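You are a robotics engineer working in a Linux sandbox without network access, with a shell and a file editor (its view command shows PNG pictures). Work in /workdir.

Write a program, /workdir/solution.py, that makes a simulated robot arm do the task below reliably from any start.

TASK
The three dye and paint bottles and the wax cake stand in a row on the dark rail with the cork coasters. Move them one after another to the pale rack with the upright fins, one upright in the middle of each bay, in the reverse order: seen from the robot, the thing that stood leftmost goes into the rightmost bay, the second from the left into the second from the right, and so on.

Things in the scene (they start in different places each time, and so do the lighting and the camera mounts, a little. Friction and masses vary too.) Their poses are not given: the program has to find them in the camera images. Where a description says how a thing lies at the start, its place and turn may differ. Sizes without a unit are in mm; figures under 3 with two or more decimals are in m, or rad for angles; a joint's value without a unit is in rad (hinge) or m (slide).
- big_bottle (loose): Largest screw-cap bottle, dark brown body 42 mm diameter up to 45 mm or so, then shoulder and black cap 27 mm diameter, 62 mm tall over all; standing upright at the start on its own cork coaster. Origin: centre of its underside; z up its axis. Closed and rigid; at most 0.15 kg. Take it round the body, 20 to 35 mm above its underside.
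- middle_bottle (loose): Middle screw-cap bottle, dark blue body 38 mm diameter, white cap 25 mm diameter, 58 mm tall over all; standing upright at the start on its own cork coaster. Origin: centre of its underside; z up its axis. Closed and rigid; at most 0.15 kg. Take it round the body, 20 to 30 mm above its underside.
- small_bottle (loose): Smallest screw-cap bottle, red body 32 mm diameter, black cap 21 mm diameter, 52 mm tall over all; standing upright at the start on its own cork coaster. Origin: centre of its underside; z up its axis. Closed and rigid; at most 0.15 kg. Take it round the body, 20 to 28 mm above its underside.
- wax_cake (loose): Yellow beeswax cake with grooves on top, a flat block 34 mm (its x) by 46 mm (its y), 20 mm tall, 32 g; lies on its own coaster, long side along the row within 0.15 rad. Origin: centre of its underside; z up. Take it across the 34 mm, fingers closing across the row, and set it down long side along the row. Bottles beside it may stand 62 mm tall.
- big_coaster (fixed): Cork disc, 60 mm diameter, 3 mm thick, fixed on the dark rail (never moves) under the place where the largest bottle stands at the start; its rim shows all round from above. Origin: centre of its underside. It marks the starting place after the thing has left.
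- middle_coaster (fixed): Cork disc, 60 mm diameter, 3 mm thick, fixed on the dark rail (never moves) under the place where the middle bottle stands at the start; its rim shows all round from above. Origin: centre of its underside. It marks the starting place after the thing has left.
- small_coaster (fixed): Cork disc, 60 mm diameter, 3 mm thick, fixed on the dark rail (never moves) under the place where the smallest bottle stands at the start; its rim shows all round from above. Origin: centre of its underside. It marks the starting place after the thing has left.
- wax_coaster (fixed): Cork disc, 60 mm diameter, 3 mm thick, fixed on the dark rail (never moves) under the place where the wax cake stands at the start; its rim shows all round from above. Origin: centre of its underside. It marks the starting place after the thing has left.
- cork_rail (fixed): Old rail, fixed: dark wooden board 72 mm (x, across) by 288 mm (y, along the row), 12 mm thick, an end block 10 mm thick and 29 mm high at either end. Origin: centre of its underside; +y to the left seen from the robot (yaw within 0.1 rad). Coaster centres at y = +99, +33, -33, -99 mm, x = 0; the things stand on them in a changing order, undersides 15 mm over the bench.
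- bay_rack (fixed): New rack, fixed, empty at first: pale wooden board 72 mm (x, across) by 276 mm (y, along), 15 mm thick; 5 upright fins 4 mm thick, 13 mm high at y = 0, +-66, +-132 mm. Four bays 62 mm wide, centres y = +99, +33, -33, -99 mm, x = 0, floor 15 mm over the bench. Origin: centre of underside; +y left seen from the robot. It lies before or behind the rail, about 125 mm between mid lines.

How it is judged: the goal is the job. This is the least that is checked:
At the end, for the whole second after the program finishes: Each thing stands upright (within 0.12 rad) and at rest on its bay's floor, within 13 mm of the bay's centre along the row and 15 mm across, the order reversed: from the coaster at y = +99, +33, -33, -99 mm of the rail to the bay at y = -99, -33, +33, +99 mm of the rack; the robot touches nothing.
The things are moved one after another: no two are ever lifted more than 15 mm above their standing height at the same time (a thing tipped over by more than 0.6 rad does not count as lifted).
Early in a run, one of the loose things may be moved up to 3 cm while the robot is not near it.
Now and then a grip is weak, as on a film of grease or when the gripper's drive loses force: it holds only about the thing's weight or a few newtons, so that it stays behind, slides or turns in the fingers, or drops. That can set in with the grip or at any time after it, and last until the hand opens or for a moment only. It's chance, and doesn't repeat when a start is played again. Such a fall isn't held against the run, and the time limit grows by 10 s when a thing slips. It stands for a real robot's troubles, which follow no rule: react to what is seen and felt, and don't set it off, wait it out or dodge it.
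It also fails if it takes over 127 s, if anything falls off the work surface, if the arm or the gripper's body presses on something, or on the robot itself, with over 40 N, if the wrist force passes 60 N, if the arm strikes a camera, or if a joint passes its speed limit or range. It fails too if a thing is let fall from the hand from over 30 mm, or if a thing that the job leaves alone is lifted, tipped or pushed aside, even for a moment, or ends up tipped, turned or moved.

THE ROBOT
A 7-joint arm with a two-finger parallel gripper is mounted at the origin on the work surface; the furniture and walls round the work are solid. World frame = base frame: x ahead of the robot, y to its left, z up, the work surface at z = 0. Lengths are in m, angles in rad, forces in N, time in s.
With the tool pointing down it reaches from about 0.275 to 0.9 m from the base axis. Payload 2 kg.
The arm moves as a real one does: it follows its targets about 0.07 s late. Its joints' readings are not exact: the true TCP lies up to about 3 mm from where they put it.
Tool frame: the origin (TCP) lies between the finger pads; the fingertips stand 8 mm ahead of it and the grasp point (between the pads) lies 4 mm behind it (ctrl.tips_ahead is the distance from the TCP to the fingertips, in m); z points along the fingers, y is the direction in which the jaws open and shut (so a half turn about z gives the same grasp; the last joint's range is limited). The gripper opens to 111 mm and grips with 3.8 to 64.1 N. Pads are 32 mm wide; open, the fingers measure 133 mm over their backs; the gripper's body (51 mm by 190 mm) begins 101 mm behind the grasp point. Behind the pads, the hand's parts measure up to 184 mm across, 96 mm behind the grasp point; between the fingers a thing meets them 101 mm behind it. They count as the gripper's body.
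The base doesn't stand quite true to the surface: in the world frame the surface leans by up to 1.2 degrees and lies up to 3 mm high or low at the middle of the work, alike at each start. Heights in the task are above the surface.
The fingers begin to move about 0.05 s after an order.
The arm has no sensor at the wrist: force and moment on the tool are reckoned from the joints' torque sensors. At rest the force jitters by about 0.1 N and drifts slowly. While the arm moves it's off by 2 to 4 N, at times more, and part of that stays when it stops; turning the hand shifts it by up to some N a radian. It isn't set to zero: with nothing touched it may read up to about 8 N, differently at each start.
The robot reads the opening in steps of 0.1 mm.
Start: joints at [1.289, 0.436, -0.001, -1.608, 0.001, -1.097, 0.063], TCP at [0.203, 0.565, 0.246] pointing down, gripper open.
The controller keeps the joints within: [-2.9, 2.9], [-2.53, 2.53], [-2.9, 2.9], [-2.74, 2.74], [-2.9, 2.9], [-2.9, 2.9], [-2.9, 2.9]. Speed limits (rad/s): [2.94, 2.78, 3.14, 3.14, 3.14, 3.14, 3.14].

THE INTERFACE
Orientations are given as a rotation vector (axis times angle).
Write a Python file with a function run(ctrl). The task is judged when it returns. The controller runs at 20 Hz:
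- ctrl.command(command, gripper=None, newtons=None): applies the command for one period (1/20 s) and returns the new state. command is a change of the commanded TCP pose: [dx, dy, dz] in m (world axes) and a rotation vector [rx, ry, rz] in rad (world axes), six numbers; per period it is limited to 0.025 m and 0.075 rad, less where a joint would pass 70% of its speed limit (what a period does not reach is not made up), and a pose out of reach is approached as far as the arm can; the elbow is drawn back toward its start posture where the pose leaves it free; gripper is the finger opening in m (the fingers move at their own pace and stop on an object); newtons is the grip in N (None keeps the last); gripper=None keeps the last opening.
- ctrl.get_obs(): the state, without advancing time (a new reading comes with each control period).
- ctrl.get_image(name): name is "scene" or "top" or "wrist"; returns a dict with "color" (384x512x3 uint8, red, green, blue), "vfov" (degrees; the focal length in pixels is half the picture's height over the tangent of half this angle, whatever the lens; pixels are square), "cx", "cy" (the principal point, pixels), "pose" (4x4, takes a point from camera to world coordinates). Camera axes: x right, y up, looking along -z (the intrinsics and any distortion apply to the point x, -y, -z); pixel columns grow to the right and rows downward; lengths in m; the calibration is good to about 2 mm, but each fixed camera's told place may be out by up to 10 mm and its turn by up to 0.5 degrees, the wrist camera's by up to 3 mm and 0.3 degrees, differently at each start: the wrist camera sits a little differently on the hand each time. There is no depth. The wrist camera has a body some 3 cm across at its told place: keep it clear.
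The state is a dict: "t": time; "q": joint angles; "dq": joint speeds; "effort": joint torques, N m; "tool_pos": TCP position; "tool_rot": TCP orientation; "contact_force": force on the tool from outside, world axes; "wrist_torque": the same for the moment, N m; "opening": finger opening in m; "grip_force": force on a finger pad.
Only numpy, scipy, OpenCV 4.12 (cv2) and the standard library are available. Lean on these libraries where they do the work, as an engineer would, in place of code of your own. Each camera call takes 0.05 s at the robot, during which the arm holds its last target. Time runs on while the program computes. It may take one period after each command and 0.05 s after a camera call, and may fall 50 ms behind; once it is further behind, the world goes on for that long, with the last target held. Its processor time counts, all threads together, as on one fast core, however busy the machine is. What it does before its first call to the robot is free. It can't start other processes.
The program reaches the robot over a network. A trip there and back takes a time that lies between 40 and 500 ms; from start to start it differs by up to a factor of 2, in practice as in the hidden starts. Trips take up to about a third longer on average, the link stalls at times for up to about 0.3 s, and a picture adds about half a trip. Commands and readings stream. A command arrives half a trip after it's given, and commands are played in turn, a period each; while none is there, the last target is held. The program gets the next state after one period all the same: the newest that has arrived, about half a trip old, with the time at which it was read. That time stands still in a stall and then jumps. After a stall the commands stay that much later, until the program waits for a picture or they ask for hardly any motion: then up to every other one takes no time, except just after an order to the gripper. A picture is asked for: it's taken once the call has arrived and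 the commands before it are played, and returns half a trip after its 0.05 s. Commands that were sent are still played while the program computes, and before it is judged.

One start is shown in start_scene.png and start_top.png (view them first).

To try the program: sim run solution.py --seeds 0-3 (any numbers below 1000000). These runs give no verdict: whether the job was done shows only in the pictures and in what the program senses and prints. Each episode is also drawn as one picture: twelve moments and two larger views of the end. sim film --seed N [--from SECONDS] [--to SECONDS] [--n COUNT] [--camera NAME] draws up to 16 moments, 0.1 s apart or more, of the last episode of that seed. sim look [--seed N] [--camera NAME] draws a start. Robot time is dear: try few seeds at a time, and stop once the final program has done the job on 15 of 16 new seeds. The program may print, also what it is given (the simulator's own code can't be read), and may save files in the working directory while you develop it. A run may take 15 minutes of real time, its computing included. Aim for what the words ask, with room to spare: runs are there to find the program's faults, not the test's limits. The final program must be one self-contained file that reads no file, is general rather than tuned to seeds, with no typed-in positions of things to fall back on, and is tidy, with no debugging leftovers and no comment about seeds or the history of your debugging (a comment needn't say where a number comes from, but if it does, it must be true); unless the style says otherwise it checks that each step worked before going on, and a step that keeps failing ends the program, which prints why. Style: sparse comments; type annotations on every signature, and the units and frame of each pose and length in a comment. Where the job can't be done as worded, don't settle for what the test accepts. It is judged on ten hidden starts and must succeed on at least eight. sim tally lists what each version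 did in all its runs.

View /workdir/start_scene.png

View /workdir/start_top.png

```bash
cd /workdir; ls -la; sim --help; sim run --help; sim look --help; sim film --help; nproc; python3 -V
```

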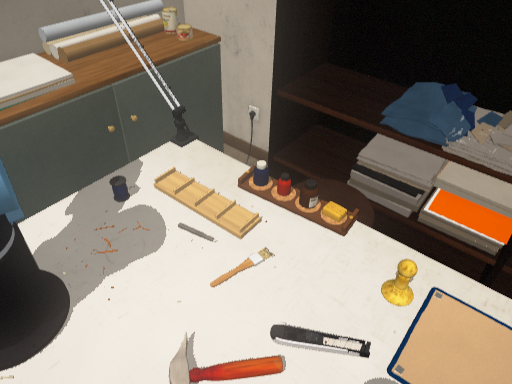

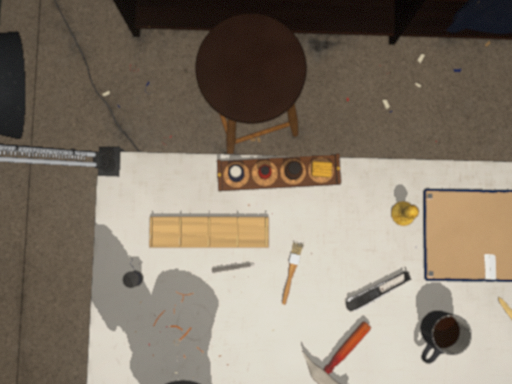

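```text
total 540
drwxr-xr-x  3 agent agent   4096 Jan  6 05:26 .
drwxr-xr-x 23 root  root    4096 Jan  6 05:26 ..
drwxr-xr-x  2 agent agent   4096 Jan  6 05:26 pics
-rw-r--r--  1 agent agent 282084 Jan  1  1970 start_scene.png
-rw-r--r--  1 agent agent 255549 Jan  1  1970 start_top.png
usage: sim [-h] {run,look,film,tally} ...

positional arguments:
  {run,look,film,tally}

options:
  -h, --help            show this help message and exit
usage: sim run [-h] [--seeds SEEDS] [--film] program

positional arguments:
  program

options:
  -h, --help     show this help message and exit
  --seeds SEEDS
  --film
usage: sim look [-h] [--seed SEED] [--camera CAMERA]

options:
  -h, --help       show this help message and exit
  --seed SEED
  --camera CAMERA
usage: sim film [-h] [--seed SEED] [--from START] [--to STOP] [--n N]
                [--camera CAMERA]

options:
  -h, --help       show this help message and exit
  --seed SEED
  --from START
  --to STOP
  --n N
  --camera CAMERA
4
Python 3.13.15
```

```bash
cd /workdir; for s in 0 1 2 3 4 5; do for c in top scene; do sim look --seed $s --camera $c; done; done; sim look --seed 0 --camera wrist; ls pics; sim tally
```

```text
picture: /workdir/pics/look_1.png
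picture: /workdir/pics/look_2.png
picture: /workdir/pics/look_3.png
picture: /workdir/pics/look_4.png
picture: /workdir/pics/look_5.png
picture: /workdir/pics/look_6.png
picture: /workdir/pics/look_7.png
picture: /workdir/pics/look_8.png
picture: /workdir/pics/look_9.png
picture: /workdir/pics/look_10.png
picture: /workdir/pics/look_11.png
picture: /workdir/pics/look_12.png
picture: /workdir/pics/look_13.png
look_1.png
look_10.png
look_11.png
look_12.png
look_13.png
look_2.png
look_3.png
look_4.png
look_5.png
look_6.png
look_7.png
look_8.png
look_9.png
no runs yet
```

```bash
cd /workdir; python3 -c "
import cv2,numpy as np
L=[cv2.imread(f'pics/look_{i}.png') for i in range(1,14)]
print([l.shape for l in L])
cv2.imwrite('m1.png',np.vstack([np.hstack(L[0:6:2]),np.hstack(L[6:12:2])]))
cv2.imwrite('m2.png',np.vstack([np.hstack(L[1:6:2]),np.hstack(L[7:12:2])]))
"
```

View /workdir/m1.png

View /workdir/m2.png

View /workdir/pics/look_13.png

```text
[(384, 512, 3), (384, 512, 3), (384, 512, 3), (384, 512, 3), (384, 512, 3), (384, 512, 3), (384, 512, 3), (384, 512, 3), (384, 512, 3), (384, 512, 3), (384, 512, 3), (384, 512, 3), (384, 512, 3)]
```

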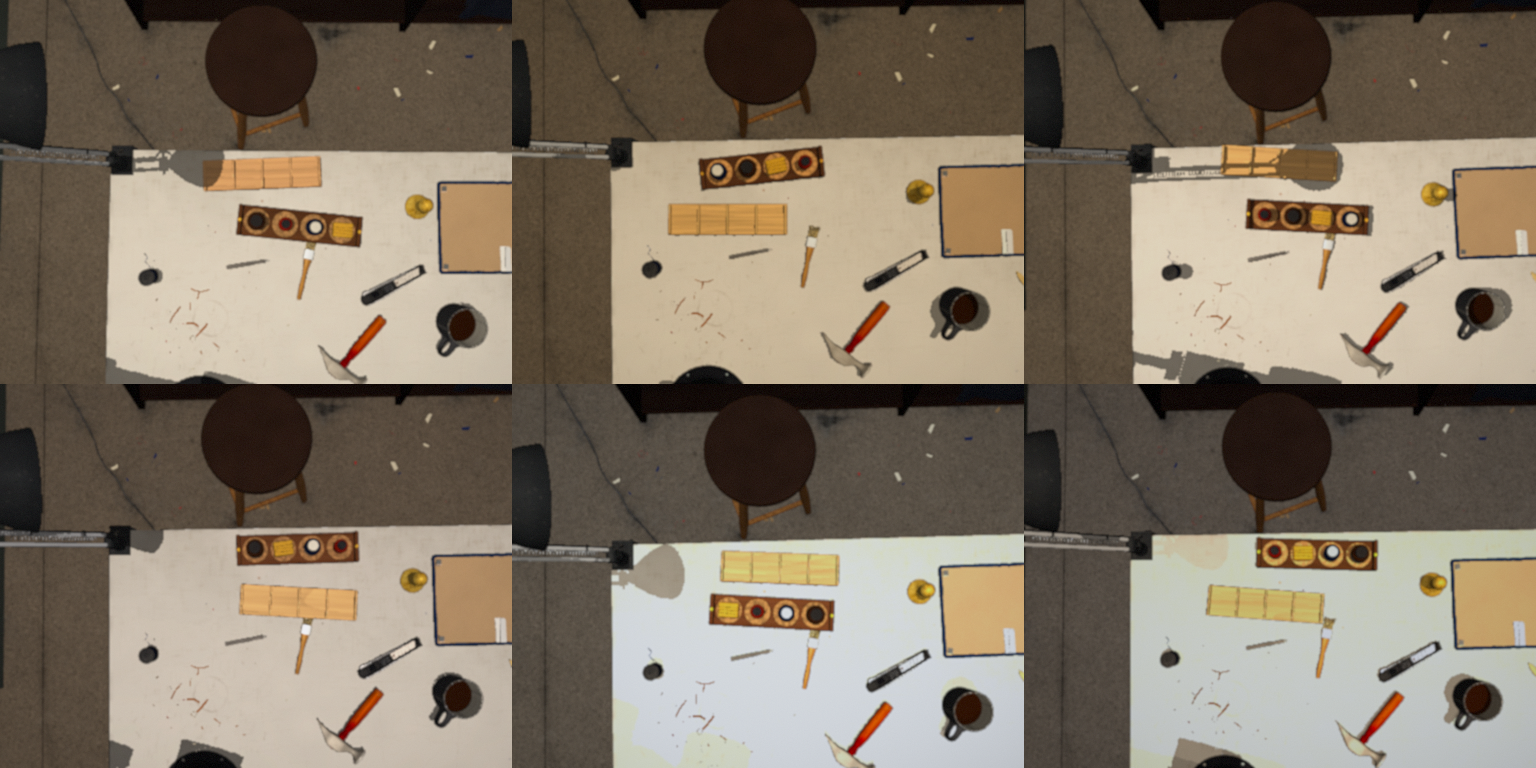

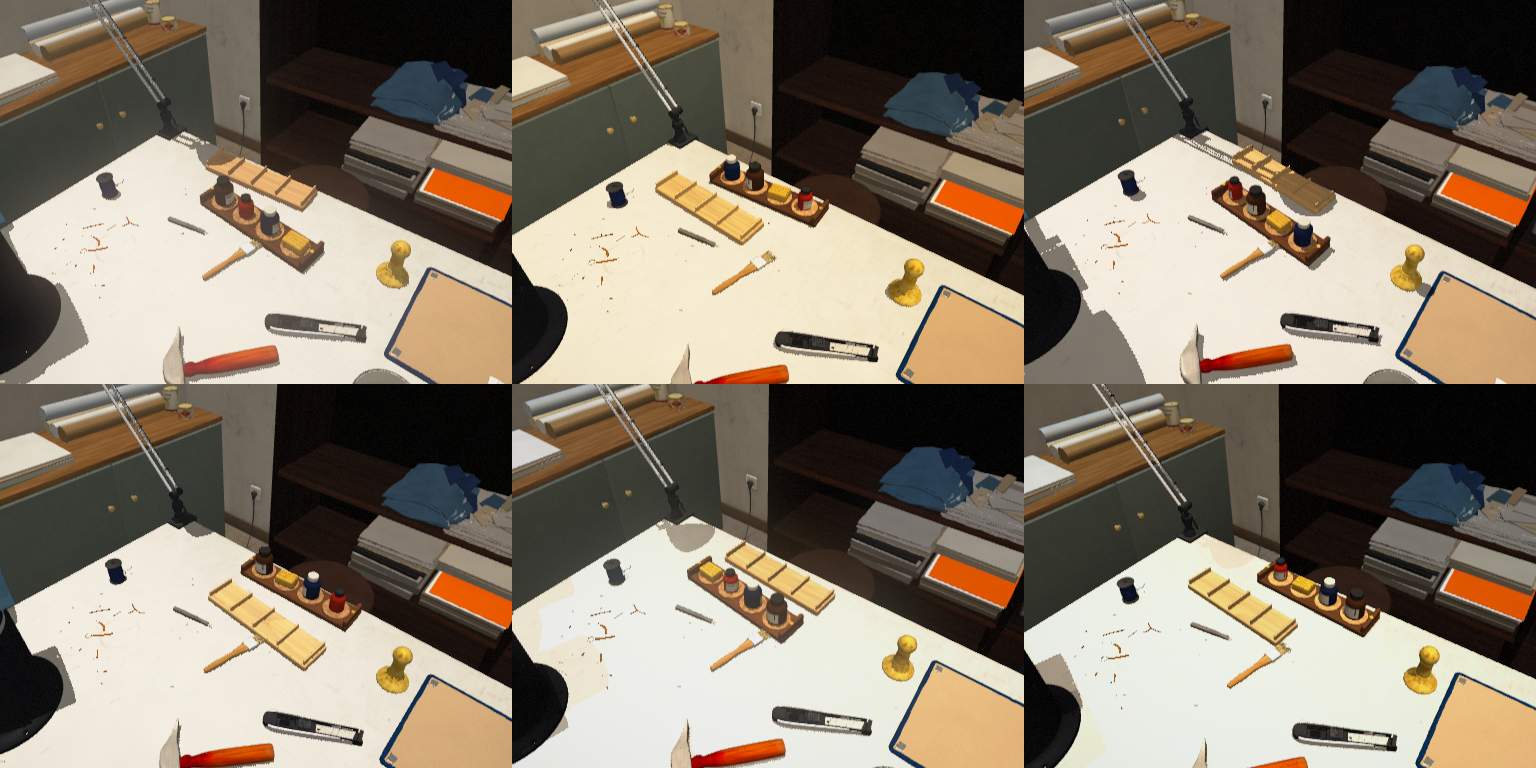

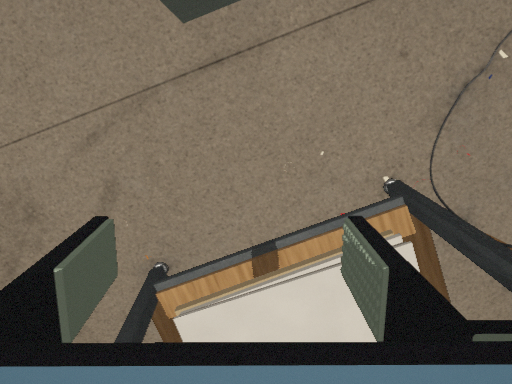

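```bash
cd /workdir; mkdir -p d; cat > probe.py <<'E'
import numpy as np, pickle, time
def run(ctrl):
    np.set_printoptions(precision=4,suppress=True)
    o=ctrl.get_obs(); print(o, ctrl.tips_ahead, [a for a in dir(ctrl) if a[0]!='_'])
    D={}
    for n in ['top','scene','wrist']:
        im=ctrl.get_image(n); D[n]=im
        print(n,{k:v for k,v in im.items() if k!='color'}, ctrl.get_obs()['t'])
    D['obs']=o
    pickle.dump(D,open('d/p0.pkl','wb'))
    for i in range(30):
        o=ctrl.command([0,0,0.004 if i<10 else 0,0,0,0],gripper=0.06); print(o['t'],o['tool_pos'],o['opening'],o['contact_force'],o['grip_force'])
E
sim run probe.py --seeds 0
```

```text
seed 0: ran (4.18 s)
  peaks (forces smoothed over 0.04 s; joint_speed as a share of its limit): {'wrist_N': 0.91, 'joint_speed': 0.06}
  printed:
    {'t': 0.0, 'q': array([ 1.2894,  0.4363, -0.0011, -1.6082,  0.0007, -1.0971,  0.063 ]), 'dq': array([-0.001 , -0.0005, -0.0008, -0.0003,  0.0005,  0.001 , -0.    ]), 'effort': array([  0.9872, -48.4962,  -1.8425,  15.2359,  -0.3828,  -1.0328,
            -0.1716]), 'tool_pos': array([0.2033, 0.5645, 0.2465]), 'tool_rot': array([-2.5704, -1.8061,  0.0002]), 'contact_force': array([ 2.187 ,  2.9639, -4.8855]), 'wrist_torque': array([ 0.3644, -0.5609, -0.1785]), 'grip_force': 0.0, 'opening': 0.11114199999999999} 0.008 ['MotionError', 'command', 'get_image', 'get_obs', 'tips_ahead']
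    top {'vfov': 36.6797254005868, 'cx': 265.2122309393957, 'cy': 193.82144359890367, 'pose': array([[-0.0001,  0.9976, -0.0693,  0.4282],
           [-0.9999, -0.0012, -0.0161, -0.1666],
           [-0.0162,  0.0693,  0.9975,  1.3601],
           [ 0.    ,  0.    ,  0.    ,  1.    ]])} 0.2667
    scene {'vfov': 51.51419666151713, 'cx': 252.49882733619242, 'cy': 190.95671669449868, 'pose': array([[ 0.6   ,  0.5374, -0.5926, -0.0251],
           [-0.799 ,  0.3662, -0.4769, -0.5931],
           [-0.0393,  0.7597,  0.6491,  0.6113],
           [ 0.    ,  0.    ,  0.    ,  1.    ]])} 0.7167
    wrist {'vfov': 49.11340065322614, 'cx': 246.24792664557077, 'cy': 190.5631945048084, 'pose': array([[ 0.9408,  0.3298,  0.0786,  0.2386],
           [-0.339 ,  0.9148,  0.2195,  0.6305],
           [ 0.0005, -0.2332,  0.9724,  0.4346],
           [ 0.    ,  0.    ,  0.    ,  1.    ]])} 1.1
    1.1667 [0.2033 0.5645 0.2465] 0.11114199999999999 [ 2.1765  3.0084 -4.9949] 0.0
    1.2083 [0.2033 0.5645 0.2465] 0.11114199999999999 [ 2.1678  2.9062 -4.947 ] 0.0
    1.2667 [0.2033 0.5645 0.2465] 0.11114199999999999 [ 2.275   3.0047 -5.0371] 0.0
    1.3083 [0.2033 0.5645 0.2465] 0.11114199999999999 [ 2.2005  2.9744 -4.8445] 0.0
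    1.3667 [0.2033 0.5645 0.2465] 0.11114199999999999 [ 2.0988  3.0867 -4.8659] 0.0
    1.4 [0.2033 0.5645 0.2465] 0.11114199999999999 [ 2.2154  2.9453 -5.3992] 0.0
    1.45 [0.2032 0.5643 0.2475] 0.107848 [ 2.379   3.0121 -6.0331] 0.0
    1.5167 [0.2031 0.5639 0.252 ] 0.093208 [ 2.2399  3.0248 -5.7339] 0.0
    1.55 [0.2031 0.5641 0.2551] 0.084302 [ 2.0333  2.9261 -5.6896] 0.0
    1.6167 [0.2032 0.5648 0.2617] 0.067466 [ 2.2903  3.2615 -5.5582] 0.0
    1.6583 [0.2032 0.565  0.2656] 0.063074 [ 2.8624  3.8689 -6.0745] 0.0
    1.7167 [0.2032 0.565  0.2707] 0.060878 [ 2.237   3.7582 -6.1174] 0.0
    1.775 [0.2032 0.5648 0.2753] 0.060268 [ 2.5096  3.9168 -6.6458] 0.0
    1.8083 [0.2032 0.5648 0.2778] 0.060146 [ 2.6178  3.3908 -6.1314] 0.0
    1.8667 [0.2033 0.5647 0.2818] 0.060024 [ 2.5253  3.7463 -6.4694] 0.0
    1.9167 [0.2033 0.5646 0.2852] 0.060024 [ 2.7789  3.3483 -5.9214] 0.0
    1.95 [0.2034 0.5648 0.2869] 0.060024 [ 2.9511  3.8459 -5.5883] 0.0
    2.0167 [0.2036 0.5652 0.288 ] 0.060024 [ 2.6937  3.7826 -6.4191] 0.0
    2.0667 [0.2036 0.5652 0.288 ] 0.060024 [ 2.8931  3.9326 -6.5477] 0.0
    2.1167 [0.2036 0.5651 0.2879] 0.060024 [ 2.7793  4.1412 -6.6759] 0.0
    2.1667 [0.2035 0.565  0.2878] 0.060024 [ 2.8061  4.1671 -6.8323] 0.0
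    2.2167 [0.2035 0.5648 0.2875] 0.060024 [ 2.6068  4.2172 -6.7762] 0.0
    2.2583 [0.2035 0.5647 0.2873] 0.060024 [ 2.5957  4.2126 -6.681 ] 0.0
    2.3167 [0.2034 0.5647 0.287 ] 0.060024 [ 2.5538  4.3298 -6.575 ] 0.0
    2.3667 [0.2033 0.5646 0.2868] 0.060024 [ 2.4129  4.2443 -6.8215] 0.0
    2.4167 [0.2032 0.5646 0.2867] 0.060024 [ 2.4358  4.1951 -6.8277] 0.0
    2.475 [0.2032 0.5646 0.2866] 0.060024 [ 2.4683  4.1857 -6.7292] 0.0
    2.5083 [0.2032 0.5646 0.2866] 0.060024 [ 2.4327  4.2004 -6.7144] 0.0
    2.5667 [0.2033 0.5646 0.2865] 0.060024 [ 2.5994  4.1324 -6.6131] 0.0
    2.6167 [0.2033 0.5645 0.2865] 0.060024 [ 2.6348  4.2294 -6.6431] 0.0
seed 0 drawn, picture: /workdir/pics/film_1_0.png
1 run
```

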